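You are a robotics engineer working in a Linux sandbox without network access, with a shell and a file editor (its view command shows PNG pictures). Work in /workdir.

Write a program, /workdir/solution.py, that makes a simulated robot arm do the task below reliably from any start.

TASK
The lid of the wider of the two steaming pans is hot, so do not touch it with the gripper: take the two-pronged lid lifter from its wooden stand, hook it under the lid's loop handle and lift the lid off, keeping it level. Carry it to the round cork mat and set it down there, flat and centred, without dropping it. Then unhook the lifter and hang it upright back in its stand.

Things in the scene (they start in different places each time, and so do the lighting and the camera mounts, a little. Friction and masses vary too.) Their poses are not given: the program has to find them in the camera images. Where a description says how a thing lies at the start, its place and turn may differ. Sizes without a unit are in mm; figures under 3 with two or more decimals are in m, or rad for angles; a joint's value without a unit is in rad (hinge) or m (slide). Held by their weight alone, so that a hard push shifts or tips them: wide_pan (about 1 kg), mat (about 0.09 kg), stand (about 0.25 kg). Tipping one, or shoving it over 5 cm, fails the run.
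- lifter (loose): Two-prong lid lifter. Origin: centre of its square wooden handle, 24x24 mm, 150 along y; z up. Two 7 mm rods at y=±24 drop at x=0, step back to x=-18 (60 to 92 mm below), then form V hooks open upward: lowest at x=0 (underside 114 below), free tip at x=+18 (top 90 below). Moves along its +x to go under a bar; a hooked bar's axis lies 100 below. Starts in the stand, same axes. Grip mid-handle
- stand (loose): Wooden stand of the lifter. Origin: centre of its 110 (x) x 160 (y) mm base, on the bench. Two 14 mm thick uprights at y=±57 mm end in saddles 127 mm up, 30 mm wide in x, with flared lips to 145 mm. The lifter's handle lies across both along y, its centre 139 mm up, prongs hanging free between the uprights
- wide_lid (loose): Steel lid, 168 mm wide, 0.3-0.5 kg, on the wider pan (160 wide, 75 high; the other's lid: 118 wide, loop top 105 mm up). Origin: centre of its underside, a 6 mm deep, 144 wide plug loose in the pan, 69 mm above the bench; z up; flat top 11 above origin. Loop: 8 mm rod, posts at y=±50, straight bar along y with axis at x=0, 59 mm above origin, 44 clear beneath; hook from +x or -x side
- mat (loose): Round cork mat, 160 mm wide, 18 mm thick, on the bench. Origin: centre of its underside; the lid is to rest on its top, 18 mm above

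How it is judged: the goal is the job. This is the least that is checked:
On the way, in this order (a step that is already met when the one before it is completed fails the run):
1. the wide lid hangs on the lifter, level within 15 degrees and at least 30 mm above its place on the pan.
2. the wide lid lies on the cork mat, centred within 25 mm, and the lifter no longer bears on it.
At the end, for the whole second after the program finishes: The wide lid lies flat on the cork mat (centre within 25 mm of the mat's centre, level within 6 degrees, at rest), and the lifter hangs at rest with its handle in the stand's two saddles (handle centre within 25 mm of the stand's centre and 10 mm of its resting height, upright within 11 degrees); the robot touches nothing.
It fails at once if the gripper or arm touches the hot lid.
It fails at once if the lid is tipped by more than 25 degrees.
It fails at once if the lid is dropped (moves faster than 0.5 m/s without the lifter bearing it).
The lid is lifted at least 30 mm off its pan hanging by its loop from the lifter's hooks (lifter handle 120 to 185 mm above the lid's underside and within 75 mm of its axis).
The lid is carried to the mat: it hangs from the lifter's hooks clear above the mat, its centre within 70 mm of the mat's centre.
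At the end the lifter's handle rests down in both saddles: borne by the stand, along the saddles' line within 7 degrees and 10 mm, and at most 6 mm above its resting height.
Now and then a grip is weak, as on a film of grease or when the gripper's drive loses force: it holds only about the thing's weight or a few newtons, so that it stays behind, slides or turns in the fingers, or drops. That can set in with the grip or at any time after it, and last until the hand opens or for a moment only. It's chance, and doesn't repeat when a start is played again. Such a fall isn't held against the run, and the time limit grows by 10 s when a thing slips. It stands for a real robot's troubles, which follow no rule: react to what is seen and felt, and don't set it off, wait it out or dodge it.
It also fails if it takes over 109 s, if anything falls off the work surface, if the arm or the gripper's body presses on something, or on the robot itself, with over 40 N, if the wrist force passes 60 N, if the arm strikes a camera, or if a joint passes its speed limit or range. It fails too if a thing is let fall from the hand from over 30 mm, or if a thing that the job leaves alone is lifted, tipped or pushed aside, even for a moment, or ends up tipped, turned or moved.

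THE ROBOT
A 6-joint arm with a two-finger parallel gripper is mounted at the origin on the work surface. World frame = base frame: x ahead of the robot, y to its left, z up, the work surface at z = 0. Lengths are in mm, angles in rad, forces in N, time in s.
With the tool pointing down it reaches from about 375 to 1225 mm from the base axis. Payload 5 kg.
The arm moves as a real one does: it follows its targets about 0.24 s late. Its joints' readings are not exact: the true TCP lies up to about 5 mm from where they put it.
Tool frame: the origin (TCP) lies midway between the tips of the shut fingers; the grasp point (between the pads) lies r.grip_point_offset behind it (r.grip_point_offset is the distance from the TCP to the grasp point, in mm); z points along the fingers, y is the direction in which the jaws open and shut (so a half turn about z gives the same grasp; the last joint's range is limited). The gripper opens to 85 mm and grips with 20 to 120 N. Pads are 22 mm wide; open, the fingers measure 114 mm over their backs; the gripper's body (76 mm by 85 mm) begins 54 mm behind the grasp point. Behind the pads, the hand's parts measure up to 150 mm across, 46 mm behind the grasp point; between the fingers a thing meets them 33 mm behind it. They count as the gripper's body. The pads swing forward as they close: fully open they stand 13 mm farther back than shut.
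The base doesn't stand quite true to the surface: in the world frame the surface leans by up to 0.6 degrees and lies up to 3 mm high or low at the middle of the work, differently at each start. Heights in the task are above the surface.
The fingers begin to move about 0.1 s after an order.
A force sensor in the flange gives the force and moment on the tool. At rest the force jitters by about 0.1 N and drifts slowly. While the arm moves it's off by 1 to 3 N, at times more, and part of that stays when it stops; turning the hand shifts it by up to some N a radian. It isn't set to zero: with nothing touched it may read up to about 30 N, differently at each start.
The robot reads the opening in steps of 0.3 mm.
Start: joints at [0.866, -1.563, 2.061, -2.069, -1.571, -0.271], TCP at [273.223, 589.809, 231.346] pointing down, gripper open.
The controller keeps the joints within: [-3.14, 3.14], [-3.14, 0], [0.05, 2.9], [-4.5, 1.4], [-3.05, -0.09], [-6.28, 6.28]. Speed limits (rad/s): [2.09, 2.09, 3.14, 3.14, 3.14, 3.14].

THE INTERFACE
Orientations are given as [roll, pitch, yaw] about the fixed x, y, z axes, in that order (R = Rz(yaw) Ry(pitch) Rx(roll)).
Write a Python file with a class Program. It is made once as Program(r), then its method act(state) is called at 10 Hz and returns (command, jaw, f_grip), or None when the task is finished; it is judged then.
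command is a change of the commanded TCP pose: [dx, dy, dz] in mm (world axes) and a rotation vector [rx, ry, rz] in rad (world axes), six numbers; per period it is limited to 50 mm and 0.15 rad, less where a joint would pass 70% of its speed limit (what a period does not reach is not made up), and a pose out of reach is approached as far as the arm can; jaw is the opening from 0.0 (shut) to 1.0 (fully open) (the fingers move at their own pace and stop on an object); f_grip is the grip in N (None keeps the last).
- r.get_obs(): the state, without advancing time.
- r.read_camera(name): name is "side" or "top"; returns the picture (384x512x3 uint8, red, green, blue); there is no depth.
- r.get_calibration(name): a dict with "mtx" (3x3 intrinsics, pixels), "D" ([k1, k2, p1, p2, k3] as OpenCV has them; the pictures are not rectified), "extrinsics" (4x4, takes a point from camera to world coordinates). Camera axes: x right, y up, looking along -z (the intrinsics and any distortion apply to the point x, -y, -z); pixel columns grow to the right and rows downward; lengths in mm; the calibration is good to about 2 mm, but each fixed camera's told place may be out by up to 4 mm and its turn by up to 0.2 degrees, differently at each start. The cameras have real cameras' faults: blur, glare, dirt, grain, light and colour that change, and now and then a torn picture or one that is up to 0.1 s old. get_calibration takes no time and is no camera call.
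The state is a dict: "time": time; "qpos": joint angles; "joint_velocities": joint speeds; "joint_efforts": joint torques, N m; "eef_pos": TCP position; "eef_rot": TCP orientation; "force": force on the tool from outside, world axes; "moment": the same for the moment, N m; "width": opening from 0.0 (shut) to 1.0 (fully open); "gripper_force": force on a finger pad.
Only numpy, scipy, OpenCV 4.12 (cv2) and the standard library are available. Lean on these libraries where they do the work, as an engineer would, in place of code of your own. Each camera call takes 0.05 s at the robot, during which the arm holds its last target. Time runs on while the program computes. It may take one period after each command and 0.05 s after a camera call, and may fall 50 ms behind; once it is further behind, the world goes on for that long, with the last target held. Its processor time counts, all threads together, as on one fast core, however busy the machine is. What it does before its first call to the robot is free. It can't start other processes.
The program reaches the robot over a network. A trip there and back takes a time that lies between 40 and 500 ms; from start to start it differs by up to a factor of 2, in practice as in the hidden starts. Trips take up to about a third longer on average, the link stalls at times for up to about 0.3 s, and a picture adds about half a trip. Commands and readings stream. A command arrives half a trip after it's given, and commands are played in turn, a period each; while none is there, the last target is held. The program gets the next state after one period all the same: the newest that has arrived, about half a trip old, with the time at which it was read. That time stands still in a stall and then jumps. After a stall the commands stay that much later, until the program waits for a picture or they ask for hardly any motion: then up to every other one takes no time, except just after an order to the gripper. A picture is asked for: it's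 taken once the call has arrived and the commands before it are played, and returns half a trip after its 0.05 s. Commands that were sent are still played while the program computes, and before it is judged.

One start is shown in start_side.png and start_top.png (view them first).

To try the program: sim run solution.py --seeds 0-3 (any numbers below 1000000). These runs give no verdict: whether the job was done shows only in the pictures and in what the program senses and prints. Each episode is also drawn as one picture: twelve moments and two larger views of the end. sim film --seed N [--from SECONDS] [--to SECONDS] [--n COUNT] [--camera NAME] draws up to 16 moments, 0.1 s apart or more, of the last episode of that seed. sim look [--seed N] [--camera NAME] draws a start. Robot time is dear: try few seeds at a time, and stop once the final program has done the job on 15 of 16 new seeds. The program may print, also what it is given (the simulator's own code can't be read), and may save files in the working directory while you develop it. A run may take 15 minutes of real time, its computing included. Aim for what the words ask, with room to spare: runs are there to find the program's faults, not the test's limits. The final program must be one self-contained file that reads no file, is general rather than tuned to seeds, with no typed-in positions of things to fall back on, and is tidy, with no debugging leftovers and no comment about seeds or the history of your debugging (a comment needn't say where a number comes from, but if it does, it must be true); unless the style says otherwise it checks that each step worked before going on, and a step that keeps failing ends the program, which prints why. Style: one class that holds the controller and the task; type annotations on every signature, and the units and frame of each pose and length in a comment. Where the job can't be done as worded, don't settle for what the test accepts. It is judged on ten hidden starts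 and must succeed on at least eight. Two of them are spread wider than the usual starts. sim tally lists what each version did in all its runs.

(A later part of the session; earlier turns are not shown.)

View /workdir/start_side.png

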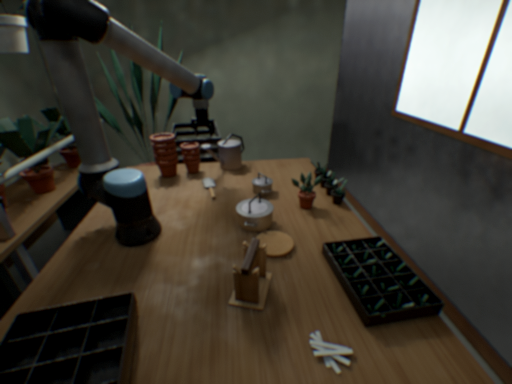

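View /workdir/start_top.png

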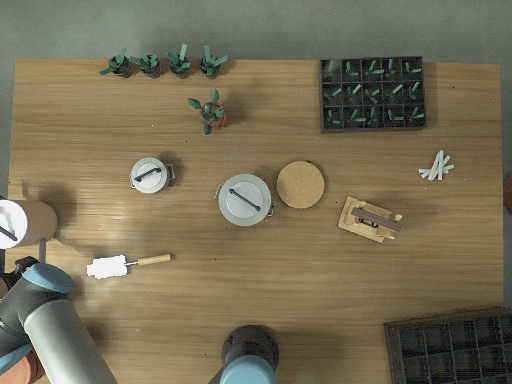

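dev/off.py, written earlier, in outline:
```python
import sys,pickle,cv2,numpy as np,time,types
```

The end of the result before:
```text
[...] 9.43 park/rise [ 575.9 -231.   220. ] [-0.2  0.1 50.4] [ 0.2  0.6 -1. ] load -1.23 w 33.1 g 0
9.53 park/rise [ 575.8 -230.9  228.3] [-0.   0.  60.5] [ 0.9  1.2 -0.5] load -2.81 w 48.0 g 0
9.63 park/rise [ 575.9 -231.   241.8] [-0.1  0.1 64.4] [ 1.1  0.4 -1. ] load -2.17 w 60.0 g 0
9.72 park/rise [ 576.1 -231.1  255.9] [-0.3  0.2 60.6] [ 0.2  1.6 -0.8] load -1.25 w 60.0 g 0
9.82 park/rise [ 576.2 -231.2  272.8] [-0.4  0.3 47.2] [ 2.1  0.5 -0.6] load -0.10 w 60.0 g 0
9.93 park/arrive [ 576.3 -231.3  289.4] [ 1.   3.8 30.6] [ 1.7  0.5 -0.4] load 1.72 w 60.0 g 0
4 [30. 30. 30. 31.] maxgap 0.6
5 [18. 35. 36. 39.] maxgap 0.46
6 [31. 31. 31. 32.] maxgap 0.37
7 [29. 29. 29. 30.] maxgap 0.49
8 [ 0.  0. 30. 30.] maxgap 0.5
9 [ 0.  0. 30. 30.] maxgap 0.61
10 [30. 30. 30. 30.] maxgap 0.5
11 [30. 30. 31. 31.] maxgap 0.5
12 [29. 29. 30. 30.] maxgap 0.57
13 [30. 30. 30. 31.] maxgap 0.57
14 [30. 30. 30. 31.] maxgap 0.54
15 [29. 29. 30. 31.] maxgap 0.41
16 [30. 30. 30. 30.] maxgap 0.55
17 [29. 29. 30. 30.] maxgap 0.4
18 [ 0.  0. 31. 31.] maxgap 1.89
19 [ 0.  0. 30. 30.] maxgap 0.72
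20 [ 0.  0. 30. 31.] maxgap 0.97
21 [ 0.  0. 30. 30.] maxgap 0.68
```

```bash
cd /workdir; cat > solution.py <<'E'
"""Move a hot lid from its pan to a cork mat with a two-pronged lifter.

Lengths are in mm, angles in rad, forces in N, times in s. A pose is a 4x4 matrix that takes
points from a thing's own frame to the world (= base) frame, unless its comment names another.

The top camera finds the things. The side camera shows how the lifter sits in the hand. The
lid's weight tells when it is hooked, set down and free. After a setback the arm gets out of the
way, the scene is looked at afresh, and what is left to do is done.
"""
from contextlib import suppress
from typing import Any, Callable, Generator, Optional, Sequence

import cv2
import numpy as np
from scipy import ndimage, optimize
from scipy.spatial.distance import cdist
from scipy.spatial.transform import Rotation

cv2.setNumThreads(1)

Array = np.ndarray
Steps = Generator[Array, None, Any]  # yields one command a period

PERIOD = 0.1  # s
UP = np.array([0.0, 0.0, 1.0])  # world frame
HALF_TURN = np.diag([-1.0, -1.0, 1.0, 1.0])  # about the z of any frame

# Lifter frame, mm: half sizes of the handle, and the axis of a prong as (x, z) corners.
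HANDLE = np.array([12.0, 75.0, 12.0])
PRONG = np.array([(0, -30), (0, -42), (-18, -60), (-18, -92), (0, -110.5), (18, -93.5)])
PRONG_Y = 24.0
LYING_PITCH = -0.09  # rad: on its side, the lifter's prongs slope up from the handle
HANGING_PITCH = 1.05  # rad: prongs far enough down for it to swing upright in the saddles
# Stand frame, mm: half sizes of the base, and the (x, y) outline round the uprights.
BASE = np.array([55.0, 80.0, 5.0])
UPRIGHTS = np.array([(-35, -64), (35, -64), (35, 64), (-35, 64), (-35, -64)])
# Lid frame, mm: rim and loop, and places of the lifter's origin while it is at the loop.
LID_RADIUS, RIM_Z, BAR_Z, POST_Y = 84.0, 8.0, 59.0, 50.0
STANDING_Z = 125.0  # hooks stand on the lid
PASSING_Z = 135.0  # hooks midway between lid and bar
BEARING_Z = 159.0  # bar lies in the hooks
STANDOFF = 45.0  # along -x, hooks clear of the bar
MAT_RADIUS = 80.0  # mm
# Heights above the bench, mm.
PAN_SEAT, MAT_TOP = 69.0, 18.0  # lid's origin
SADDLED_Z, LYING_Z = 139.0, 13.0  # lifter's origin
TRAVEL_Z = 290.0  # lifter's origin, hooks above stand and lids
SMALL_PAN_TOP, STAND_TOP, PLANT_TOP = 105.0, 145.0, 170.0
PARK_Z = 320.0  # TCP

JAW_SPAN, JAW_WIDE, JAW_LOOSE = 85.0, 60.0, 42.0  # openings, mm
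GRIP_DEPTH = 5.0  # mm, handle's centre behind the grasp point
GRIP_FORCE, FIRM_GRIP_FORCE = 30.0, 100.0  # N; firm when the lifter is held on its side
SLIDE_LIMIT = 8.0  # mm that the handle may slide in the fingers before it is gripped afresh
WRIST_LEVER = 0.12  # m, from the axis of joint 4 to that of a tool pointing down
MIN_LID_WEIGHT = 2.2  # N, well under the lightest lid's

CELL = 3.0  # mm, grid of the plan views
# Weights of the picture features (brightness, warmth, redness) that set a thing off.
HANDLE_LOOK = np.float32([-0.05, -0.2, 1])  # redder and duller than the other wood
BASE_LOOK = np.float32([0.1, 0, -1])  # paler and yellower than the bench
MIN_PRONG_MATCH = 0.25


class Program:
    """Finds the things, runs the job as a generator of commands and checks each step."""

    def __init__(self, r: Any) -> None:
        self.r = r
        # World (x, y) of each cell of a plan view, mm, and which of them the arm reaches.
        self.grid = np.stack(np.meshgrid(np.arange(150, 1100, CELL), np.arange(-750, 750, CELL),
                                         indexing="ij"), -1)
        self.reachable = np.linalg.norm(self.grid, axis=-1) > 330
        self.prongs = np.concatenate([self._polyline(np.insert(PRONG, 1, y, axis=1))
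                                      for y in (-PRONG_Y, PRONG_Y)])  # lifter frame, mm
        self.cameras = {name: r.get_calibration(name) for name in ("top", "side")}

        # What the cameras have found.
        self.lid = self.pan = self.mat = np.eye(4)  # poses; pan is the lid's on its pan
        self.saddled = np.eye(4)  # pose in which the lifter belongs in its stand
        self.lifter = np.eye(4)  # pose in which it was seen (if lying: level, +x to the prongs)
        self.seated = self.lying = False
        self.leaves = self.clutter = np.empty((0, 2))  # world (x, y), mm: plants; all not wooden
        self.side_lines = np.empty(0)  # dark lines in the side picture without the arm
        self.side_offset = np.zeros(3)  # world, mm, from the lid to where the side camera has it
        self.stand_level = 0.0  # world z, mm, by which it then has the stand too high

        # The hand.
        self.planned_grip = self._grip_at(r.grip_point_offset + GRIP_DEPTH)
        self.grip = self.planned_grip  # TCP pose in the lifter frame, as last known
        self.opening, self.force = JAW_SPAN, GRIP_FORCE  # mm and N, commanded
        self.holding = False  # the lifter is in the hand
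        self.hooked = False  # the lid may be hanging on it
        self.tare = self.lid_weight = 0.0  # N: load without the lid, and what the lid adds
        self.state = r.get_obs()
        self.target = self._tcp()  # commanded TCP pose
        self.home = self._at_height(self.target, PARK_Z)  # TCP pose out of the cameras' way
        self.script = self._job()

    def act(self, state: dict) -> Optional[tuple[Array, float, float]]:
        self.state = state
        command = next(self.script, None)
        return None if command is None else (command, self.opening / JAW_SPAN, self.force)

    # ---------------------------------------------------------------- the job

    def _job(self) -> Steps:
        """Look, do what is left to do, and look again, for a few rounds at most."""
        try:
            self._look(self._survey_start)
            for _ in range(4):
                if self.lying:
                    self._check_room_to_pick_up()
                yield from self._round()
                yield from self._park()
                self._look(self._survey_again)
                if self.seated and self._lid_is_placed():
                    print("Done: the lid lies on the mat and the lifter hangs in its stand.")
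                    return
            print("Giving up: four rounds did not get the job done.")
        except RuntimeError as reason:
            print(f"Giving up: {reason}.")

    def _round(self) -> Steps:
        """One go at what is left to do. It ends with an empty hand, after a setback too."""
        try:
            if self.lying:
                yield from self._pick_up_lifter()
                return
            yield from self._take_lifter()
            if not self._lid_is_placed():
                yield from self._hook_lid()
                yield from self._carry_lid()
            yield from self._hang_lifter()
        except RuntimeError as setback:
            print(f"Setback at {self.state['time']:.1f} s: {setback}.")
            if self.hooked or (self.holding and self.lying):
                raise
            if self.holding:
                with suppress(RuntimeError):
                    yield from self._hang_lifter()
            if self.holding:
                raise

    def _lid_is_placed(self) -> bool:
        return self._apart(self.lid, self.mat) < 18

    def _take_lifter(self) -> Steps:
        """Grip the handle in the stand, lift it out and see that it came along."""
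        self.grip, self.opening, self.force = self.planned_grip, JAW_WIDE, GRIP_FORCE
        yield from self._rise(PARK_Z)
        yield from self._arrive(self._at_height(self.lifter, TRAVEL_Z - 60) @ self.grip, 450)
        for _ in range(3):
            if (yield from self._move_lifter(self.lifter, 130, stop=self._pushed(UP, 10))):
                raise RuntimeError("the hand met something on its way to the handle")
            yield from self._close()
            yield from self._arrive(self._at_height(self.lifter, SADDLED_Z + 8) @ self.grip, 40)
            if not self._grip_is_weak():
                break
            print(f"The grip is weak at {self.state['time']:.1f} s: gripping afresh.")
            yield from self._release(JAW_WIDE)
        else:
            raise RuntimeError("the grip on the handle stays weak")
        yield from self._move_lifter(self._at_height(self.lifter, TRAVEL_Z), 150)
        rise = (yield from self._see_prongs(either_way=True))[2]
        self.stand_level = float(np.clip(rise, 0, 10))
        if rise < -SLIDE_LIMIT:
            raise RuntimeError("the lifter slid in the fingers")

    def _hook_lid(self) -> Steps:
        """Pass the hooks under the bar and raise the lid just off its seat."""
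        yield from self._pass_under_bar()
        slid = self.grip[2, 3] - self.planned_grip[2, 3] > SLIDE_LIMIT
        for _ in range(3):
            if slid or self._grip_is_weak():
                yield from self._regrip()
            self.tare = yield from self._weigh()
            self.hooked = True
            yield from self._move_lifter(self._at_lid(0, BEARING_Z + 12), 35)
            self.lid_weight = (yield from self._weigh()) - self.tare
            if self.lid_weight > MIN_LID_WEIGHT:
                return
            slide = -(yield from self._see_prongs())[2]
            self._note_slide(max(slide, 0))
            slid = slide > 4
            if not (slid or self._grip_is_weak()):
                break
        yield from self._unhook()
        raise RuntimeError("the hooks did not lift the lid")

    def _pass_under_bar(self) -> Steps:
        """Line the hooks up with the loop by sight, lower them before it and slide them under."""
        if self.lid[:3, 0] @ self._held()[:3, 0] < 0:
            self.lid = self.lid @ HALF_TURN
        above = self._at_height(self._at_lid(-STANDOFF, 0), TRAVEL_Z)
        yield from self._arrive(above @ self.grip, 300)
        shift = yield from self._see_prongs()
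        self.lid = self._pose((-0.8 * np.clip(shift[0], -8, 8), 0, 0)) @ self.lid
        self._note_slide(max(-shift[2], -0.7 * min(shift[2], 8)))  # wary of going too low
        if (yield from self._lower(self._at_lid(-STANDOFF, PASSING_Z))):
            self._note_slide(self._held()[2, 3] - self._at_lid(0, STANDING_Z)[2, 3])
            yield from self._arrive(self._at_lid(-STANDOFF, PASSING_Z) @ self.grip, 40)
        yield from self._move_lifter(self._at_lid(0, PASSING_Z), 50,
                                     stop=self._pushed(-self.lid[:3, 0], 4))
        if self._apart(self._held(), self.lid) > 8:
            yield from self._arrive(self._at_lid(-STANDOFF, PASSING_Z) @ self.grip, 50)
            raise RuntimeError("the hooks did not pass under the bar")

    def _regrip(self) -> Steps:
        """Stand the lifter on the lid, between loosened fingers, and grip it afresh."""
        print(f"The grip gives way at {self.state['time']:.1f} s: gripping afresh.")
        yield from self._lower(self._at_lid(0, STANDING_Z + 5))
        yield from self._release(JAW_LOOSE, periods=2)
        self._note_slide(self.planned_grip[2, 3] - self.grip[2, 3])
        yield from self._move_lifter(self._at_lid(0, STANDING_Z), 60)
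        yield from self._close()
        yield from self._move_lifter(self._at_lid(0, PASSING_Z), 40)

    def _carry_lid(self) -> Steps:
        """Carry the hooked lid to the mat, lower it until its weight is gone, and unhook."""
        height = self._clear_height() + BEARING_Z  # world z of the lifter, mm
        yield from self._move_lifter(self._at_height(self.lid, height), 120)
        self.lid = self._at_height(self.lid, MAT_TOP)
        self.lid[:2, 3] = self.mat[:2, 3]
        yield from self._arrive(self._at_height(self.lid, height) @ self.grip, 250, 450)
        yield from self._arrive(self._at_lid(0, BEARING_Z + 25) @ self.grip, 120)
        heights = [np.inf]  # world z of the hanging lid at each reading, mm

        def relieved() -> bool:
            heights.append(self._held()[2, 3] - BEARING_Z)
            return self._load() < self.tare + self.lid_weight / 2

        if not (yield from self._move_lifter(self._at_lid(0, PASSING_Z), 30, stop=relieved)):
            raise RuntimeError("the lid did not come to rest on the mat")
        self.lid[2, 3] = np.clip(MAT_TOP, heights[-1], heights[-2])
        yield from self._unhook()

    def _clear_height(self) -> float:
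        """World z, mm, at which the lid's underside clears everything on its way to the mat."""
        path = [self._on_arc(self.lid, self.mat, share) for share in np.linspace(0, 1, 20)]
        tops = [top for points, top in ((self._uprights(), STAND_TOP), (self.leaves, PLANT_TOP))
                if (cdist(path, points) < LID_RADIUS + 25).any()]
        return max([SMALL_PAN_TOP, *tops]) + 25

    def _unhook(self) -> Steps:
        """Back the hooks out from under the bar, and feel that they rise without the lid."""
        for standoff in (STANDOFF, STANDOFF + 15):
            here = self._at_height(self._held(), self._at_lid(0, PASSING_Z)[2, 3])
            yield from self._arrive(here @ self.grip, 50)
            yield from self._arrive(self._at_lid(-standoff, PASSING_Z) @ self.grip, 60)
            yield from self._move_lifter(self._at_lid(-standoff, BEARING_Z + 6), 60)
            if (yield from self._weigh()) < self.tare + MIN_LID_WEIGHT:
                self.hooked = False
                return
        raise RuntimeError("the hooks do not come free of the lid")

    def _hang_lifter(self) -> Steps:
        """Bring the handle down into the saddles and let go just short of their bottom."""
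        yield from self._rise(TRAVEL_Z + self.grip[2, 3])
        yield from self._arrive(self._at_height(self.saddled, TRAVEL_Z) @ self.grip, 300)
        self._note_slide(self.stand_level - (yield from self._see_prongs())[2])
        yield from self._lower(self._at_height(self.saddled, SADDLED_Z + 4))
        yield from self._release(JAW_WIDE)

    def _check_room_to_pick_up(self) -> None:
        """Give up unless the hand can reach the lying lifter without touching anything else."""
        def near(points: Array, half_x: float, half_y: float) -> bool:  # about the handle, mm
            local = (points - self.lifter[:2, 3]) @ self.lifter[:2, :2]
            return bool((np.abs(local) < (half_x, half_y)).all(1).any())

        def disc(pose: Array, radius: float) -> Array:  # world (x, y), mm
            return self.grid[self._within(pose, radius)]

        tall = np.concatenate([disc(self.lid, LID_RADIUS + 8), disc(self.pan, LID_RADIUS),
                               self._uprights(), self.leaves])
        low = np.concatenate([disc(self.mat, MAT_RADIUS), self.clutter])
        if near(tall, 66, 26) or near(tall, 48, 48) or near(low, 42, 18):
            raise RuntimeError("the fallen lifter lies too close to something to be picked up")

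    def _pick_up_lifter(self) -> Steps:
        """Pick the lifter off the bench and tip it, prongs down and outward, into the saddles."""
        self.grip, self.opening, self.force = self._grip_at(4.0), JAW_LOOSE, FIRM_GRIP_FORCE
        stand = self.saddled
        if stand[:2, 0] @ stand[:2, 3] < 0:
            stand = stand @ HALF_TURN
        level = self._at_height(stand, TRAVEL_Z)
        tipped = level @ self._pose(pitch=HANGING_PITCH)
        lying = self.lifter @ self._pose(pitch=LYING_PITCH)
        # Turning from the stand's yaw and back to it keeps the last joint from winding up.
        unturned = level.copy()
        unturned[:2, 3] = lying[:2, 3]
        yield from self._move_lifter(unturned, 450)
        yield from self._arrive(self._at_height(lying, TRAVEL_Z - 90) @ self.grip, 450)
        touched = self._pushed(UP, 7)
        if ((yield from self._move_lifter(self._at_height(lying, 110), 130, stop=touched))
                or (yield from self._move_lifter(self._at_height(lying, 25), 45, stop=touched))):
            raise RuntimeError("the hand met something on its way to the fallen lifter")
        yield from self._lower(lying)
        yield from self._close()
        yield from self._move_lifter(self._at_height(lying, TRAVEL_Z), 200)
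        yield from self._move_lifter(level, 400)
        yield from self._arrive(tipped @ self.grip, 300)
        yield from self._lower(self._at_height(tipped, SADDLED_Z + 12))
        yield from self._release(JAW_WIDE)
        yield from self._move(self.target @ self._pose((0, 0, -70)), 150)
        yield from self._move_lifter(level, 300)

    def _park(self) -> Steps:
        """Take the empty hand out of the cameras' way."""
        yield from self._rise(PARK_Z)
        yield from self._arrive(self.home, 450)

    # ---------------------------------------------------------------- the hand

    def _grip_at(self, depth: float) -> Array:
        """TCP pose in the lifter frame, from above with the jaws along x, depth (mm) down."""
        return self._pose((0, 0, -depth), yaw=np.pi / 2, roll=np.pi)

    def _close(self) -> Steps:
        """Shut the fingers on the handle."""
        yield from self._settle()
        self.opening = 0.0
        for _ in range(25):
            yield from self._wait(1)
            if self._width() < 27:
                break
        yield from self._wait(2)
        if not 19 < self._width() < 27:
            yield from self._release(JAW_LOOSE)
            raise RuntimeError("the fingers did not close on the handle")
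        self.holding = True

    def _release(self, opening: float, periods: int = 5) -> Steps:
        """Open the fingers to a width, mm."""
        self.holding, self.opening = False, opening
        yield from self._wait(periods)

    def _width(self) -> float:
        """Measured opening, mm."""
        return self.state["width"] * JAW_SPAN

    def _grip_is_weak(self) -> bool:
        return self.state["gripper_force"] < 0.7 * self.force

    def _see_prongs(self, either_way: bool = False) -> Steps:
        """World (x, 0, z), mm, from where the held prongs are believed to be to where they are.

        With either_way it also finds out if the hooks open the other way than believed.
        """
        yield from self._settle()
        shift, match = np.zeros(3), MIN_PRONG_MATCH
        for _ in range(2):
            picture = self._picture("side", 1)
            seen = self._find_prongs(picture, self._held())
            if either_way:
                turned = self._find_prongs(picture, self._held() @ HALF_TURN)
                if turned[1] > max(1.25 * seen[1], match):
                    self.grip, self.saddled = HALF_TURN @ self.grip, self.saddled @ HALF_TURN
                    seen = turned
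            if seen[1] > match:
                shift, match = seen
                if abs(shift[2]) < SLIDE_LIMIT:  # a surprise gets a second look
                    break
        return shift

    def _note_slide(self, slide: float) -> None:
        """Believe the lifter to sit this much lower in the fingers, mm."""
        self.grip = self._pose((0, 0, slide)) @ self.grip

    def _held(self) -> Array:
        """Pose of the lifter in the hand."""
        return self._tcp() @ np.linalg.inv(self.grip)

    def _load(self) -> float:
        """Weight (N, not zeroed) on a tool pointing down; steadier than the flange sensor."""
        return -self.state["joint_efforts"][3] / WRIST_LEVER

    def _weigh(self) -> Steps:
        """The load at rest, N."""
        yield from self._settle()
        loads = []
        for _ in range(3):
            yield from self._wait(1)
            loads.append(self._load())
        return float(np.median(loads))

    def _pushed(self, direction: Array, limit: float) -> Callable[[], bool]:
        """A test of whether the force along a world direction has grown by limit (N) from now."""
        zero = self.state["force"].copy()
        return lambda: (self.state["force"] - zero) @ direction > limit

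    # ---------------------------------------------------------------- motion

    def _tcp(self) -> Array:
        """Measured TCP pose."""
        roll, pitch, yaw = self.state["eef_rot"]
        return self._pose(self.state["eef_pos"], yaw, pitch, roll)

    def _is_at(self, pose: Array) -> bool:
        """Whether the measured TCP has this pose."""
        tcp = self._tcp()
        return bool(np.linalg.norm(tcp[:3, 3] - pose[:3, 3]) < 1.5
                    and np.linalg.norm(self._turn(tcp, pose)) < 0.01)

    def _command(self, pose: Array) -> Steps:
        """Command a TCP pose for one period, and notice if the lifter has left the hand."""
        command = np.r_[pose[:3, 3] - self.target[:3, 3], self._turn(self.target, pose)]
        self.target = pose
        yield command
        if self.holding and self._width() < 15:
            self.holding = self.hooked = False
            raise RuntimeError("the lifter slipped out of the hand")

    def _wait(self, periods: int) -> Steps:
        for _ in range(periods):
            yield from self._command(self.target)

    def _settle(self) -> Steps:
        """Wait until the arm has caught up; if it stops short, take that as the target."""
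        for _ in range(30):
            if self._is_at(self.target) and np.abs(self.state["joint_velocities"]).max() < 0.02:
                return
            yield from self._wait(1)
        self.target = self._tcp()

    def _move(self, goal: Array, speed: float, acceleration: float = 800,
              stop: Optional[Callable[[], bool]] = None) -> Steps:
        """Send the TCP to a pose within speed (mm/s) and acceleration (mm/s^2).

        Returns True if stop() ended the move: the TCP is then sent back to where that was sensed.
        """
        start = self.target
        turn = self._turn(start, goal)
        a, b = complex(*start[:2, 3]), complex(*goal[:2, 3])
        arc = max(abs(a), abs(b)) * abs(np.log(b / a))  # mm
        length = max(np.hypot(arc, goal[2, 3] - start[2, 3]), 350 * np.linalg.norm(turn), 1e-3)
        ramp = min(speed / acceleration, np.sqrt(length / acceleration))  # s
        duration = ramp + length / (acceleration * ramp)
        times = np.linspace(0, duration, 2 * int(np.ceil(duration / PERIOD)) + 1)[1::2]
        speeds = np.minimum(np.minimum(times, duration - times), ramp)
        shares = list(np.cumsum(speeds) / speeds.sum())
        watch = [1.0] * (20 if stop else 0)  # the arm and its readings lag behind the commands
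        for step, share in enumerate(shares + watch):
            if step >= len(shares) and self._is_at(goal):
                break
            pose = self._pose((*self._on_arc(start, goal, share),
                               start[2, 3] + share * (goal[2, 3] - start[2, 3])))
            pose[:3, :3] = Rotation.from_rotvec(turn * share).as_matrix() @ start[:3, :3]
            yield from self._command(pose)
            if stop and stop():
                yield from self._arrive(self._tcp(), 300, 3000)
                return True
        return False

    def _move_lifter(self, pose: Array, speed: float,
                     stop: Optional[Callable[[], bool]] = None) -> Steps:
        """As _move, for the pose of the lifter (or of where it would be in the hand)."""
        return (yield from self._move(pose @ self.grip, speed, stop=stop))

    def _arrive(self, goal: Array, speed: float, acceleration: float = 800) -> Steps:
        """As _move, and make sure that the TCP has got there."""
        for _ in range(2):
            yield from self._move(goal, speed, acceleration)
            yield from self._settle()
            if self._is_at(goal):
                return
        raise RuntimeError("the arm did not get to where it was sent")

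    def _lower(self, pose: Array) -> Steps:
        """Lower the lifter to a pose, slowly at the end; returns True if it touched first."""
        touched = self._pushed(UP, 7)
        if self._held()[2, 3] > pose[2, 3] + 12:
            yield from self._move_lifter(self._at_height(pose, pose[2, 3] + 12), 130)
        return (yield from self._move_lifter(pose, 15, stop=touched))

    def _rise(self, height: float) -> Steps:
        """Raise the TCP to at least this world z, mm."""
        if self.target[2, 3] < height - 1:
            yield from self._move(self._at_height(self.target, height), 200)

    # ---------------------------------------------------------------- geometry

    @staticmethod
    def _pose(position: Sequence[float] = (0, 0, 0), yaw: float = 0.0, pitch: float = 0.0,
              roll: float = 0.0) -> Array:
        pose = np.eye(4)
        pose[:3, :3] = Rotation.from_euler("xyz", (roll, pitch, yaw)).as_matrix()
        pose[:3, 3] = position
        return pose

    @staticmethod
    def _at_height(pose: Array, z: float) -> Array:
        """The same pose at another world z, mm."""
        pose = pose.copy()
        pose[2, 3] = z
        return pose

    @staticmethod
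    def _place(pose: Array, points: Array) -> Array:
        """World points, mm, of points in the frame of a thing at this pose."""
        return points @ pose[:3, :3].T + pose[:3, 3]

    @staticmethod
    def _turn(start: Array, end: Array) -> Array:
        """Rotation vector (world axes, rad) from one pose to another."""
        return Rotation.from_matrix(end[:3, :3] @ start[:3, :3].T).as_rotvec()

    @staticmethod
    def _apart(one: Array, other: Array) -> float:
        """Distance of two poses in world x and y, mm."""
        return float(np.linalg.norm(one[:2, 3] - other[:2, 3]))

    @staticmethod
    def _on_arc(start: Array, end: Array, share: float) -> Array:
        """World (x, y), mm, part of the way between two poses, swinging round the base."""
        a, b = complex(*start[:2, 3]), complex(*end[:2, 3])
        point = a * (b / a) ** share
        return np.array([point.real, point.imag])

    @staticmethod
    def _polyline(corners: Array) -> Array:
        """Points about 4 mm apart along a line through corners (mm, any frame)."""
        return np.concatenate([np.linspace(a, b, round(np.linalg.norm(b - a) / 4), endpoint=False)
                               for a, b in zip(corners, corners[1:])])

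    def _at_lid(self, x: float, z: float) -> Array:
        """Pose of a lifter squared up to the lid, at (x, 0, z) of the lid's frame, mm."""
        return self.lid @ self._pose((x, 0, z))

    def _uprights(self) -> Array:
        """World (x, y), mm, of points round the stand's uprights."""
        return self._polyline(UPRIGHTS) @ self.saddled[:2, :2].T + self.saddled[:2, 3]

    def _within(self, pose: Array, radius: float) -> Array:
        """Which cells of the grid lie within a radius (mm) of a pose."""
        return np.linalg.norm(self.grid - pose[:2, 3], axis=-1) < radius

    # ---------------------------------------------------------------- finding the things

    def _look(self, survey: Callable[[Array, Array], None]) -> None:
        """Survey the scene, with new pictures if something is not found."""
        for tries_left in (2, 1, 0):
            top, side = self._picture("top", 3), self._picture("side", 2)
            self.side_lines = self._dark_lines(side)
            try:
                return survey(top, side)
            except RuntimeError:
                if not tries_left:
                    raise

    def _survey_start(self, top: Array, side: Array) -> None:
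        """Find the lid on its pan, the mat, the lifter in its stand and what is in the way."""
        self.lid = self.pan = self._find_lid(top, PAN_SEAT)
        plan = cv2.blur(self._plan_view(top, PAN_SEAT), (4, 4))
        steel = np.median(plan[self._within(self.lid, LID_RADIUS - 10)], 0)
        bench = np.median(plan[self.reachable], 0)
        wooden = ((plan[..., 1] > 0.7 * steel[1] + 0.3 * bench[1])
                  & (plan[..., 2] > bench[2] - 0.25))
        amid_wood = self.reachable & (cv2.blur(np.float32(wooden), (31, 31)) > 0.8)
        green = cv2.blur(self._plan_view(top, 130)[..., 2], (3, 3)) < bench[2] - 0.25
        self.leaves, self.clutter = self.grid[green], self.grid[~wooden]

        centre, match = self._find_disc(top, MAT_RADIUS, MAT_TOP, amid_wood, self._any_edge)
        if match < 0.35:
            raise RuntimeError("the mat is not to be seen")
        self.mat = self._pose((*centre, 0))
        handles = [(match + self._find_base(top, pose)[1], pose)
                   for pose, match in self._find_handles(top, SADDLED_Z, amid_wood)]
        match, pose = max(handles, key=lambda handle: handle[0], default=(0, None))
        if match < 0.75:
            raise RuntimeError("the lifter is not to be seen in its stand")
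        self.lifter = self.saddled = pose
        self.side_offset = self._find_side_offset(side)

    def _survey_again(self, top: Array, _side: Array) -> None:
        """Find where lid and lifter have got to."""
        self.lid = self._find_level_lid(top)
        base = self._find_base(top, self.saddled)[0]
        handles = self._find_handles(top, SADDLED_Z, self._within(self.saddled, 40))
        self.seated, self.lying = False, not handles
        if handles:
            self.lifter = max(handles, key=lambda handle: handle[1])[0]
            if self.lifter[:3, 0] @ base[:3, 0] < 0:
                self.lifter = self.lifter @ HALF_TURN
            offset = np.linalg.inv(base) @ self.lifter  # stand frame, mm
            self.seated = bool((np.abs(offset[:2, 3]) < (10, 18)).all() and abs(offset[1, 0]) < 0.1)
        else:
            self.lifter = self._find_lying_lifter(top)
        self.saddled = self.lifter if self.seated else self._at_height(base, SADDLED_Z)

    def _find_level_lid(self, top: Array) -> Array:
        """Pose of the lid, if it lies wholly on the mat, on its pan or on the bench."""
        for z in (MAT_TOP, PAN_SEAT, 0.0):
            lid = self._find_lid(top, z)
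            to_mat, to_pan = self._apart(lid, self.mat), self._apart(lid, self.pan)
            if {MAT_TOP: to_mat < 70, PAN_SEAT: to_pan < 15, 0.0: min(to_mat, to_pan) > 160}[z]:
                return lid
        raise RuntimeError("the lid lies askew on the edge of something")

    def _find_lid(self, top: Array, z: float) -> Array:
        """Pose of the wide lid, given its world z (mm): centre from the rim, yaw from the bar."""
        warmth = cv2.blur(self._plan_view(top, z)[..., 1], (31, 31))
        grey = self.reachable & (warmth < np.median(warmth) - 0.1)  # as the open pan is not
        centre, rim = self._find_disc(top, LID_RADIUS, z + RIM_Z, grey, self._steel_edge)
        strips = np.array([[(x, y, BAR_Z) for y in range(-45, 46, 5)] for x in (-9, 0, 9)])

        def darkness(fit: Array) -> float:  # fit: bar's x in the lid frame and POST_Y * yaw, mm
            points = self._place(self._pose((*centre, z), fit[1] / POST_Y), strips + (fit[0], 0, 0))
            brightness = self._sample(top, self._project("top", points))[..., 0]
            return float(brightness.mean(1) @ (0.5, -1, 0.5))

        starts = (np.array([0, POST_Y * yaw]) for yaw in np.radians(range(-90, 90, 3)))
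        fit, bar = self._climb(darkness, max(starts, key=darkness), 2)
        if rim < 0.3 or bar < 0.08:
            raise RuntimeError("the wide lid is not to be seen")
        return self._pose((*centre, z), fit[1] / POST_Y)

    def _find_disc(self, top: Array, radius: float, z: float, allowed: Array,
                   evidence: Callable[[Array], Array]) -> tuple[Array, float]:
        """World (x, y), mm, and match of the best circle of a radius at world z, both mm."""
        margin, (rows, columns) = int(radius / CELL) + 3, allowed.shape
        plan = cv2.copyMakeBorder(cv2.blur(self._plan_view(top, z), (2, 2)), *[margin] * 4,
                                  cv2.BORDER_REPLICATE)

        def shifted(angle: float, distance: float) -> Array:  # every other cell of the plan
            i, j = (margin + round(distance / CELL * f(angle)) for f in (np.cos, np.sin))
            return plan[i:i + rows:2, j:j + columns:2]

        def match(centre: Array) -> float:
            return float(evidence(self._rim_contrast(top, "top", np.r_[centre, z], radius)).mean())

        stretches = np.linspace(0, 2 * np.pi, 72, endpoint=False).reshape(24, 3)
        votes = sum(evidence(sum(shifted(a, radius - 4) - shifted(a, radius + 4) for a in s) / 3)
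                    for s in stretches)
        fits = [self._climb(match, self.grid[cell], 3)
                for cell in self._peaks(cv2.resize(votes, (columns, rows)), allowed, 3)]
        return max(fits, key=lambda fit: fit[1], default=(np.zeros(2), 0.0))

    def _find_handles(self, top: Array, z: float, allowed: Array) -> list[tuple[Array, float]]:
        """Pose and match of each level bar at world z (mm) that looks like the lifter's handle."""
        plan = cv2.blur(self._plan_view(top, z + 6) @ HANDLE_LOOK, (3, 3))
        plan = np.clip(plan - np.median(plan), -0.1, 0.12)
        x, y = CELL * (np.indices((55, 55)) - 27)
        yaws, over_flanks = np.radians(range(-90, 90, 6)), []
        for cos, sin in zip(np.cos(yaws), np.sin(yaws)):
            core = np.float32((np.abs(x * cos + y * sin) < 10) & (np.abs(y * cos - x * sin) < 72))
            mean = cv2.filter2D(plan, -1, core / core.sum())
            flank = np.rint(25 / CELL * np.array([cos, sin])).astype(int)
            over_flanks.append(mean - np.maximum(np.roll(mean, flank, (0, 1)),
                                                 np.roll(mean, -flank, (0, 1))))
        score, best_yaw = np.max(over_flanks, 0), yaws[np.argmax(over_flanks, 0)]

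        def match(pose: Array) -> float:
            contrast = self._box_contrast(top, pose, HANDLE)
            return float(np.mean(self._soften(contrast @ HANDLE_LOOK, 0.05)
                                 + self._soften(np.abs(contrast[:, 0]), 0.1)) / 2)

        handles = []
        for cell in self._peaks(score, allowed & (score > 0.04), 5):
            pose, _ = self._fit_level(match, self._pose((*self.grid[cell], z), best_yaw[cell]), 3)
            slid = (pose @ self._pose((0, along, 0)) for along in range(-30, 31, 2))
            handles.append(self._fit_level(match, max(slid, key=match), 1.5))
        return handles

    def _find_base(self, top: Array, near: Array) -> tuple[Array, float]:
        """Pose and match of the middle of the stand's base, below a pose close to it."""
        def match(pose: Array) -> float:
            contrast = self._box_contrast(top, pose, BASE)
            return float(np.mean(self._soften(contrast @ BASE_LOOK, 0.03)
                                 + self._any_edge(contrast)) / 2)

        return self._fit_level(match, self._at_height(near, BASE[2]), 3)

    def _find_lying_lifter(self, top: Array) -> Array:
        """Level pose of a handle on the bench, with +x towards its prongs."""
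        lines = self._soften(self._dark_lines(top), 0.2)
        on_side = self._pose(pitch=LYING_PITCH - np.pi / 2)

        def match(pose: Array) -> float:  # the hooks may open up or down
            return max(self._sample(lines, self._project("top", self._place(lifter, self.prongs)))
                       .mean() for lifter in (pose @ on_side, pose @ on_side @ HALF_TURN))

        found = [(self._fit_level(match, pose, 1)[1], pose)
                 for handle, fit in self._find_handles(top, LYING_Z, self.reachable) if fit > 0.45
                 for pose in (handle, handle @ HALF_TURN)]
        best, pose = max(found, key=lambda item: item[0], default=(0, None))
        if best < 0.45:
            raise RuntimeError("the lifter is neither in its stand nor flat on the bench")
        return pose

    def _find_side_offset(self, side: Array) -> Array:
        """World (x, 0, z), mm, from the lid's pose to where the side camera shows it."""
        lines = self._soften(self._dark_lines(side), 0.2)
        loop = self._place(self.lid, self._polyline(np.array(
            [(0, -POST_Y, 16), (0, -POST_Y, BAR_Z), (0, POST_Y, BAR_Z), (0, POST_Y, 16)])))

        def match(shift: Array) -> float:  # shift: world (x, z), mm
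            offset = np.insert(shift, 1, 0)
            rim = self._rim_contrast(side, "side", self.lid[:3, 3] + RIM_Z * UP + offset, LID_RADIUS)
            return float(self._steel_edge(rim).mean()
                         + self._sample(lines, self._project("side", loop + offset)).mean())

        start = max(np.mgrid[-12:13:3, -12:13:3].reshape(2, -1).T, key=match)
        return np.insert(self._climb(match, start, 2)[0], 1, 0)

    def _find_prongs(self, side: Array, lifter: Array) -> tuple[Array, float]:
        """World (x, 0, z), mm, from a lifter pose to the prongs in the side picture; match."""
        lines = self._soften(np.maximum(self._dark_lines(side) - self.side_lines, 0), 0.2)
        shifts = np.mgrid[-14:15, 0:1, -45:21].reshape(3, -1).T
        points = self._place(lifter, self.prongs) + self.side_offset + shifts[:, None]
        matches = self._sample(lines, self._project("side", points)).mean(1)
        return shifts[matches.argmax()], float(matches.max())

    # ---------------------------------------------------------------- pictures

    def _picture(self, camera: str, frames: int) -> Array:
        """Median of some frames as log features: brightness, warmth (R/B), redness (RB/G^2)."""
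        image = np.median([self.r.read_camera(camera) for _ in range(frames)], 0).astype(np.uint8)
        smooth = cv2.medianBlur(image, 3)
        dead = cv2.absdiff(image, smooth).max(2, keepdims=True) > 70
        image = np.where(dead, smooth, image).astype(np.float32)
        red, green, blue = cv2.split(np.log(cv2.GaussianBlur(image, (0, 0), 0.6) + 15))
        return np.dstack([(red + green + blue) / 3, red - blue, red + blue - 2 * green])

    def _project(self, camera: str, points: Array) -> Array:
        """Pixels (column, row) of world points, mm; as cv2.projectPoints, less its Jacobian."""
        calibration = self.cameras[camera]
        pose, matrix = calibration["extrinsics"], calibration["mtx"]
        k1, k2, p1, p2, k3 = calibration["D"]
        local = (points - pose[:3, 3]) @ pose[:3, :3]
        x, y = -local[..., 0] / local[..., 2], local[..., 1] / local[..., 2]
        rr = x * x + y * y
        gain = 1 + rr * (k1 + rr * (k2 + rr * k3))
        return np.stack([x * gain + 2 * p1 * x * y + p2 * (rr + 2 * x * x),
                         y * gain + 2 * p2 * x * y + p1 * (rr + 2 * y * y)],
                        -1) * np.diag(matrix)[:2] + matrix[:2, 2]

    @staticmethod
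    def _sample(picture: Array, pixels: Array) -> Array:
        """A picture's values at an array of pixels."""
        rows = pixels.reshape(-1, *pixels.shape[-2:]).astype(np.float32)
        values = cv2.remap(picture, rows, None, cv2.INTER_LINEAR, borderMode=cv2.BORDER_REPLICATE)
        return values.reshape(pixels.shape[:-1] + picture.shape[2:])

    def _plan_view(self, top: Array, z: float) -> Array:
        """The top picture on the grid, as if all lay at this world z, mm."""
        return self._sample(top, self._project("top", np.insert(self.grid, 2, z, axis=-1)))

    @staticmethod
    def _dark_lines(picture: Array) -> Array:
        """How much darker than its surroundings each pixel of a thin line is."""
        return cv2.morphologyEx(picture[..., 0], cv2.MORPH_BLACKHAT,
                                cv2.getStructuringElement(cv2.MORPH_ELLIPSE, (7, 7)))

    def _contrast(self, picture: Array, outline: Array, tangents: Array) -> Array:
        """Inside minus outside on 24 stretches of an outline (pixels, clockwise as seen)."""
        inward = tangents[:, ::-1] * (-1, 1) / np.linalg.norm(tangents, axis=1, keepdims=True)
        inside, outside = self._sample(picture, np.stack([outline + inward, outline - inward]))
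        return (inside - outside).reshape(24, -1, 3).mean(1)

    def _box_contrast(self, top: Array, pose: Array, half: Array) -> Array:
        """Contrast round a box at a pose (half sizes in its own frame, mm)."""
        corners = (2 * np.indices((2, 2, 2)).reshape(3, -1).T - 1) * half
        pixels = self._project("top", self._place(pose, corners))
        hull = pixels[cv2.convexHull(pixels.astype(np.float32), returnPoints=False).ravel()]
        sides = np.roll(hull, -1, axis=0) - hull
        lengths = np.linalg.norm(sides, axis=1)
        ends = np.cumsum(lengths)
        along = (np.arange(96) + 0.5) / 96 * ends[-1]
        side = np.searchsorted(ends, along)
        shares = 1 - (ends[side] - along) / lengths[side]
        return self._contrast(top, hull[side] + sides[side] * shares[:, None], sides[side])

    def _rim_contrast(self, picture: Array, camera: str, centre: Array, radius: float) -> Array:
        """Contrast round a level circle (world centre and radius, mm)."""
        angles = np.linspace(0, -2 * np.pi, 72, endpoint=False)
        circle = np.c_[np.cos(angles), np.sin(angles), np.zeros(72)]
        rim = self._project(camera, centre + radius * circle)
        return self._contrast(picture, rim, np.roll(rim, -1, axis=0) - np.roll(rim, 1, axis=0))

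    @staticmethod
    def _soften(contrast: Array, scale: float) -> Array:
        """Contrast squeezed into -1..1, so that one strong edge does not outvote many."""
        return contrast / (np.abs(contrast) + scale)

    def _steel_edge(self, contrast: Array) -> Array:
        return self._soften(-contrast[..., 1], 0.15)

    def _any_edge(self, contrast: Array) -> Array:
        return self._soften(np.hypot(contrast[..., 0], contrast[..., 1] / 2), 0.08)

    @staticmethod
    def _peaks(score: Array, allowed: Array, count: int) -> list[tuple[int, int]]:
        """Cells of the highest local maxima of a score on the grid."""
        score = np.where(allowed, score, -np.inf)
        rows, columns = np.nonzero((score == ndimage.maximum_filter(score, 15)) & allowed)
        best = np.argsort(-score[rows, columns])[:count]
        return list(zip(rows[best], columns[best]))

    @staticmethod
    def _climb(match: Callable[[Array], float], start: Array, step: float) -> tuple[Array, float]:
        """The nearest maximum of a match, and its value."""
        simplex = np.vstack([start, start + step * np.eye(len(start))])
        fit = optimize.minimize(lambda x: -match(x), start, method="Nelder-Mead", options={
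            "initial_simplex": simplex, "xatol": 0.1, "fatol": 1e-3, "maxfev": 50 * len(start)})
        return fit.x, -fit.fun

    def _fit_level(self, match: Callable[[Array], float], start: Array,
                   step: float) -> tuple[Array, float]:
        """The pose, shifted and turned in its own x-y plane by steps (mm), that matches best."""
        def moved(change: Array) -> Array:  # x, y, and the turn as arc at the handle's end, mm
            return start @ self._pose((change[0], change[1], 0), change[2] / HANDLE[1])

        change, best = self._climb(lambda c: match(moved(c)), np.zeros(3), step)
        return moved(change), best
E
cat > dev/off2.py <<'E'
import sys; sys.path.insert(0,'dev'); from off import *
import glob,itertools
class P(solution.Program):
    def _peaks(s,score,allowed,n):
        c=solution.Program._peaks(score,allowed,n)
        if n==5: s.pk=np.array([score[k] for k in solution.Program._peaks(score,s.al,2)])*100
        return c
    def _find_handles(s,top,z,al):
        s.al=al; h=super()._find_handles(top,z,al); s.hm=np.array([m for _,m in h]); return h
yaw=lambda T:round(np.degrees(np.arctan2(T[1,0],T[0,0])),1)
if sys.argv[1]=='looks':
  for s in range(int(sys.argv[2]),int(sys.argv[3])):
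    rd=lambda c:cv2.imread(f'dev/looks/{c}_{s}.png')[...,::-1].copy()
    p=P(fake({c:d[c+'_cal'] for c in('top','side')},d['st'],rd)); p._look(p._survey_start)
    print(s,p.lid[:2,3],p.mat[:2,3],p.lifter[:2,3],yaw(p.lifter),p.pk,p.hm,p._clear_height())
else:
  for k in sys.argv[1:]:
    e=pickle.load(open(f'dev/runs/r{k}.pkl','rb')); pics={c:[q['im'] for q in e['pics'] if q['cam']==c] for c in('top','side')}
    it={c:itertools.cycle(v[:3 if c=='top' else 2]) for c,v in pics.items()}
    p=P(fake(e['cal'],e['log'][0],lambda c:next(it[c]))); p._look(p._survey_start); s0=p.saddled; a=(p.pk,p.side_offset,p._clear_height())
    it={c:itertools.cycle(v[-3 if c=='top' else -2:]) for c,v in pics.items()}
    try:
        t=time.time(); p._look(p._survey_again); print(k,*a,'| lid',p.lid[:3,3]-p.mat[:3,3],'seated',p.seated,'lying',p.lying,p.lifter[:3,3],yaw(p.lifter),p.pk,p.hm,'stand',p.saddled[:2,3]-s0[:2,3],'%.2fs'%(time.time()-t))
        if p.lying: p._check_room_to_pick_up(); print('   room ok')
    except RuntimeError as x: print(k,x,p.pk,p.hm)
E
python3 dev/off2.py looks 0 40; python3 dev/off2.py 2 4 5 6 7 8 9 10 11 12 13 14 15 16 17 18 19 20 21
```

```text
0 [545.62 400.77] [551.12   8.21] [ 490.12 -342.15] -19.4 [9.87 7.64] [0.58 0.42 0.4  0.4  0.27] 130.0
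1 [695.4  -40.93] [488.29  76.12] [ 483.11 -331.73] 20.4 [15.99  8.47] [0.65 0.52 0.4  0.42 0.5 ] 130.0
2 [522.33 136.78] [680.92 -97.93] [ 486.42 -338.65] -16.8 [13.32 10.88] [0.63 0.19 0.28 0.26 0.3 ] 130.0
3 [736.64 -59.47] [439.21  88.06] [ 490.37 -256.68] 0.9 [14.69  6.35] [0.64 0.46 0.23 0.3  0.3 ] 130.0
4 [462.71 116.74] [540.05 407.58] [ 456.06 -340.33] -18.8 [13.79  5.76] [0.59 0.36 0.45 0.51 0.3 ] 130.0
5 [517.24  29.82] [591.2  302.76] [ 421.6  -324.14] -8.6 [12.93  8.5 ] [0.58 0.16 0.4  0.42 0.52] 130.0
6 [457.11 -28.65] [660.29 -27.55] [ 537.53 -223.33] -6.8 [12.16  7.44] [0.62 0.31 0.37 0.21 0.31] 130.0
7 [664.54 -38.36] [465.99 156.25] [ 462.48 -212.27] -13.4 [14.32  6.  ] [0.68 0.33 0.36 0.22 0.28] 130.0
8 [ 613.9  -146.59] [497.35 128.35] [ 557.1  -354.12] 10.1 [12.26  9.07] [0.59 0.36 0.37 0.39 0.36] 130.0
9 [631.84 263.55] [647.01 -75.05] [ 545.8  -393.69] 12.8 [12.2   7.37] [0.57 0.48 0.36 0.46 0.47] 195.0
10 [730.6   39.48] [515.83  98.94] [ 451.76 -381.23] -15.4 [15.79  8.17] [0.61 0.34 0.42 0.3  0.44] 130.0
11 [485.02 166.02] [ 625.   -219.17] [ 431.36 -212.12] -20.4 [9.36 5.38] [0.45 0.33 0.29 0.22 0.21] 130.0
12 [673.25 -64.35] [537.57 257.26] [ 495.48 -248.72] -13.4 [9.95 9.2 ] [0.61 0.41 0.46 0.49 0.38] 130.0
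13 [544.03  66.94] [712.48 -97.43] [ 393.29 -256.54] -10.0 [13.76  9.47] [0.59 0.44 0.19 0.44 0.14] 130.0
14 [712.06  23.12] [477.81 116.97] [ 408.47 -219.89] 11.5 [11.81  6.16] [0.58 0.31 0.39 0.4  0.29] 130.0
15 [ 614.12 -207.42] [491.8  177.54] [ 562.95 -398.44] -19.7 [9.58 8.14] [0.61 0.43 0.34 0.29 0.33] 130.0
16 [509.04  14.11] [462.11 364.14] [ 500.72 -286.41] -4.4 [12.29  8.03] [0.56 0.47 0.46 0.22 0.39] 130.0
17 [658.67 278.91] [457.75  93.83] [ 357.53 -376.7 ] -6.6 [8.65 7.8 ] [0.49 0.41 0.2  0.33 0.43] 130.0
18 [ 623.94 -172.04] [487.13 165.28] [ 442.19 -250.11] -18.7 [14.48  7.89] [0.59 0.39 0.37 0.43 0.51] 130.0
19 [470.46 304.51] [539.25  67.19] [ 447.96 -249.33] -17.9 [10.77 10.03] [0.59 0.37 0.41 0.35 0.27] 130.0
20 [569.68 172.83] [698.81 -38.61] [ 531.01 -385.2 ] 0.0 [12.35 10.46] [0.56 0.38 0.27 0.37 0.57] 195.0
21 [537.05 377.2 ] [622.95  18.12] [ 566.63 -224.99] -16.3 [12.41 11.83] [0.4  0.69 0.2  0.36 0.41] 130.0
22 [615.42 261.68] [603.05  38.2 ] [ 504.92 -275.67] 5.5 [14.53  6.68] [0.67 0.47 0.39 0.42 0.34] 130.0
23 [521.14 287.23] [649.84   8.42] [ 587.44 -293.89] -18.7 [14.93  6.6 ] [0.63 0.33 0.36 0.17 0.28] 130.0
24 [467.29 -14.79] [506.31 364.27] [ 367.7  -246.51] -1.2 [18.03  7.35] [0.68 0.45 0.46 0.27 0.23] 130.0
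25 [ 640.82 -175.29] [465.45   0.46] [ 484.32 -348.38] -4.1 [8.89 7.1 ] [0.49 0.41 0.3  0.18 0.45] 130.0
26 [601.89 313.13] [471.65 113.77] [ 405.73 -247.2 ] 6.4 [15.26  9.84] [0.67 0.23 0.42 0.45 0.23] 130.0
27 [653.27 186.75] [551.61 -53.91] [ 458.7  -280.38] -9.0 [14.7   6.52] [0.57 0.34 0.34 0.25 0.27] 195.0
28 [585.66 112.34] [464.06 322.41] [ 493.97 -281.24] -19.0 [14.11  6.11] [0.59 0.36 0.4  0.29 0.31] 130.0
29 [ 625.82 -142.29] [609.93 167.29] [ 445.75 -292.63] -9.4 [12.79  5.52] [0.63 0.31 0.3  0.35 0.39] 130.0
30 [417.25 166.82] [ 606.1  -114.08] [ 470.15 -259.24] 5.1 [16.82  8.22] [0.59 0.46 0.48 0.24 0.31] 130.0
31 [561.26  12.68] [506.71 266.12] [ 440.4  -406.34] -3.1 [14.42  8.  ] [0.6  0.27 0.47 0.44 0.29] 130.0
32 [687.04   7.58] [464.7  110.22] [ 552.43 -381.02] -6.5 [12.1   6.37] [0.54 0.39 0.41 0.29 0.33] 195.0
33 [ 701.78 -128.57] [564.55  18.3 ] [ 498.39 -271.38] -12.1 [10.17  8.95] [0.58 0.26 0.23 0.04 0.43] 130.0
34 [ 609.21 -186.22] [608.7    6.71] [ 387.83 -259.94] 4.7 [16.08  7.17] [0.63 0.35 0.4  0.42 0.29] 130.0
35 [643.35 224.45] [421.6   81.37] [ 377.81 -293.28] 18.8 [14.05  5.22] [0.67 0.31 0.38 0.38 0.22] 130.0
36 [539.49 226.93] [653.81 -15.76] [ 461.15 -186.01] -3.8 [15.44  8.61] [0.61 0.35 0.31 0.31 0.2 ] 130.0
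37 [442.64 100.32] [633.56 -70.88] [ 526.91 -377.89] 8.3 [13.8   8.24] [0.6  0.42 0.28 0.41 0.25] 130.0
38 [ 630.33 -191.57] [504.51 198.81] [ 474.44 -238.9 ] 3.7 [14.88  8.56] [0.58 0.12 0.18 0.44 0.42] 130.0
39 [671.6   -5.47] [547.22 253.29] [ 474.38 -379.08] -8.0 [13.95 10.18] [0.6  0.39 0.44 0.46 0.29] 130.0
2 [15.44  5.98] [-1.55  0.   -2.21] 130.0 | lid [16.84 -0.62 18.  ] seated False lying False [ 453.37 -205.12  139.  ] 8.2 [16.42] [0.67] stand [-13.48  -5.35] 0.40s
4 [12.56  7.84] [-3.21  0.   -4.59] 130.0 | lid [ 6.31 -1.   18.  ] seated True lying False [ 500.47 -343.18  139.  ] -16.9 [14.09] [0.66] stand [ 5.37 -0.88] 0.38s
5 [14.02  6.86] [-0.45  0.    2.91] 130.0 | lid [-0.83  0.26 18.  ] seated True lying False [ 464.08 -328.32  139.  ] -19.7 [14.07] [0.6] stand [0.05 0.62] 0.36s
6 [13.45  8.88] [-10.9    0.    -3.58] 195.0 | lid [ 6.12  0.47 18.  ] seated True lying False [ 552.33 -401.1   139.  ] 11.3 [12.56] [0.62] stand [ 5.91 -3.43] 0.39s
7 [12.11  7.89] [1.9  0.   5.55] 130.0 | lid [-1.47  0.08 18.  ] seated True lying False [ 546.56 -227.17  139.  ] -5.2 [10.6   1.92] [0.62] stand [1.06 0.13] 0.38s
8 [16.2   7.99] [-2.3   0.    5.43] 130.0 | lid [ 51.57 -14.52  18.  ] seated False lying True [ 921.41 -315.27   13.  ] -176.8 [8.78 8.65] [0.54 0.5  0.52 0.51 0.45] stand [-1.81  4.7 ] 0.76s
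8 the fallen lifter lies too close to something to be picked up [8.78 8.65] [0.54 0.5  0.52 0.51 0.45]
9 the lid lies askew on the edge of something [14.1  6. ] [0.68 0.32 0.37 0.32 0.28]
10 [12.17  6.59] [ 1.25  0.   -1.86] 130.0 | lid [ 0.39  1.03 18.  ] seated True lying False [ 386.78 -223.04  139.  ] 14.8 [11.63] [0.6] stand [-1.77 -0.37] 0.40s
11 [9.53 8.97] [-7.51  0.    3.22] 130.0 | lid [ 1.75 -0.25 18.  ] seated True lying False [ 497.97 -248.65  139.  ] -13.7 [10.24] [0.62] stand [1.3  0.38] 0.39s
12 [13.15  7.85] [-4.12  0.    2.44] 130.0 | lid [ 2.67  1.18 18.  ] seated True lying False [ 387.03 -249.14  139.  ] -10.2 [13.63] [0.59] stand [2.46 0.82] 0.38s
13 [9.92 4.99] [4.8  0.   0.96] 130.0 | lid [-3.34  1.56 18.  ] seated True lying False [ 424.63 -193.88  139.  ] -19.6 [5.36] [0.44] stand [-1.83  0.32] 0.37s
14 [9.81 9.43] [-0.8   0.   -5.73] 130.0 | lid [ 0.75  0.99 18.  ] seated True lying False [ 556.77 -377.76  139.  ] -18.4 [10.14] [0.65] stand [-1.13  1.11] 0.37s
15 [12.49  8.76] [-1.   0.   2.5] 130.0 | lid [-0.91  0.13 18.  ] seated True lying False [ 504.98 -273.46  139.  ] -6.6 [12.89] [0.58] stand [0.03 0.26] 0.37s
16 [8.63 7.83] [ 2.49  0.   -0.64] 130.0 | lid [-0.55  1.54 18.  ] seated True lying False [ 347.66 -354.27  139.  ] -4.3 [8.8] [0.48] stand [-4.18  1.45] 0.37s
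17 [14.22  7.78] [-2.29  0.    7.09] 130.0 | lid [ 2.95 -0.06 18.  ] seated True lying False [ 427.69 -233.86  139.  ] -16.9 [14.42] [0.63] stand [2.21 0.  ] 0.37s
18 [12.    6.99] [-4.38  0.   -8.23] 130.0 | lid [-81.01 360.87  69.  ] seated False lying True [ 852.61 -555.7    13.  ] 96.5 [9.58 9.1 ] [0.56 0.53 0.46 0.46 0.52] stand [ 1.58 -4.81] 0.86s
18 the fallen lifter lies too close to something to be picked up [9.58 9.1 ] [0.56 0.53 0.46 0.46 0.52]
19 [12.43  6.5 ] [-0.45  0.   -3.02] 195.0 | lid [-133.55  220.48   69.  ] seated False lying True [ 931.09 -564.09   13.  ] 97.0 [8.95 8.32] [0.59 0.54 0.51 0.47 0.52] stand [1.35 2.52] 0.81s
19 the fallen lifter lies too close to something to be picked up [8.95 8.32] [0.59 0.54 0.51 0.47 0.52]
20 [14.8   6.78] [-3.39  0.   -2.58] 130.0 | lid [ 13.36 222.99  69.  ] seated False lying True [ 932.04 -489.45   13.  ] 3.1 [9.64 8.87] [0.42 0.54 0.58 0.52 0.4 ] stand [-0.86 -2.68] 0.79s
20 the fallen lifter lies too close to something to be picked up [9.64 8.87] [0.42 0.54 0.58 0.52 0.4 ]
21 [14.79  8.8 ] [-6.82  0.   -0.63] 130.0 | lid [-137.62  283.42   69.  ] seated False lying True [ 932.89 -504.74   13.  ] 7.5 [9.3  9.24] [0.53 0.53 0.59 0.62 0.65] stand [3.81 7.02] 0.85s
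21 the fallen lifter lies too close to something to be picked up [9.3  9.24] [0.53 0.53 0.59 0.62 0.65]
```

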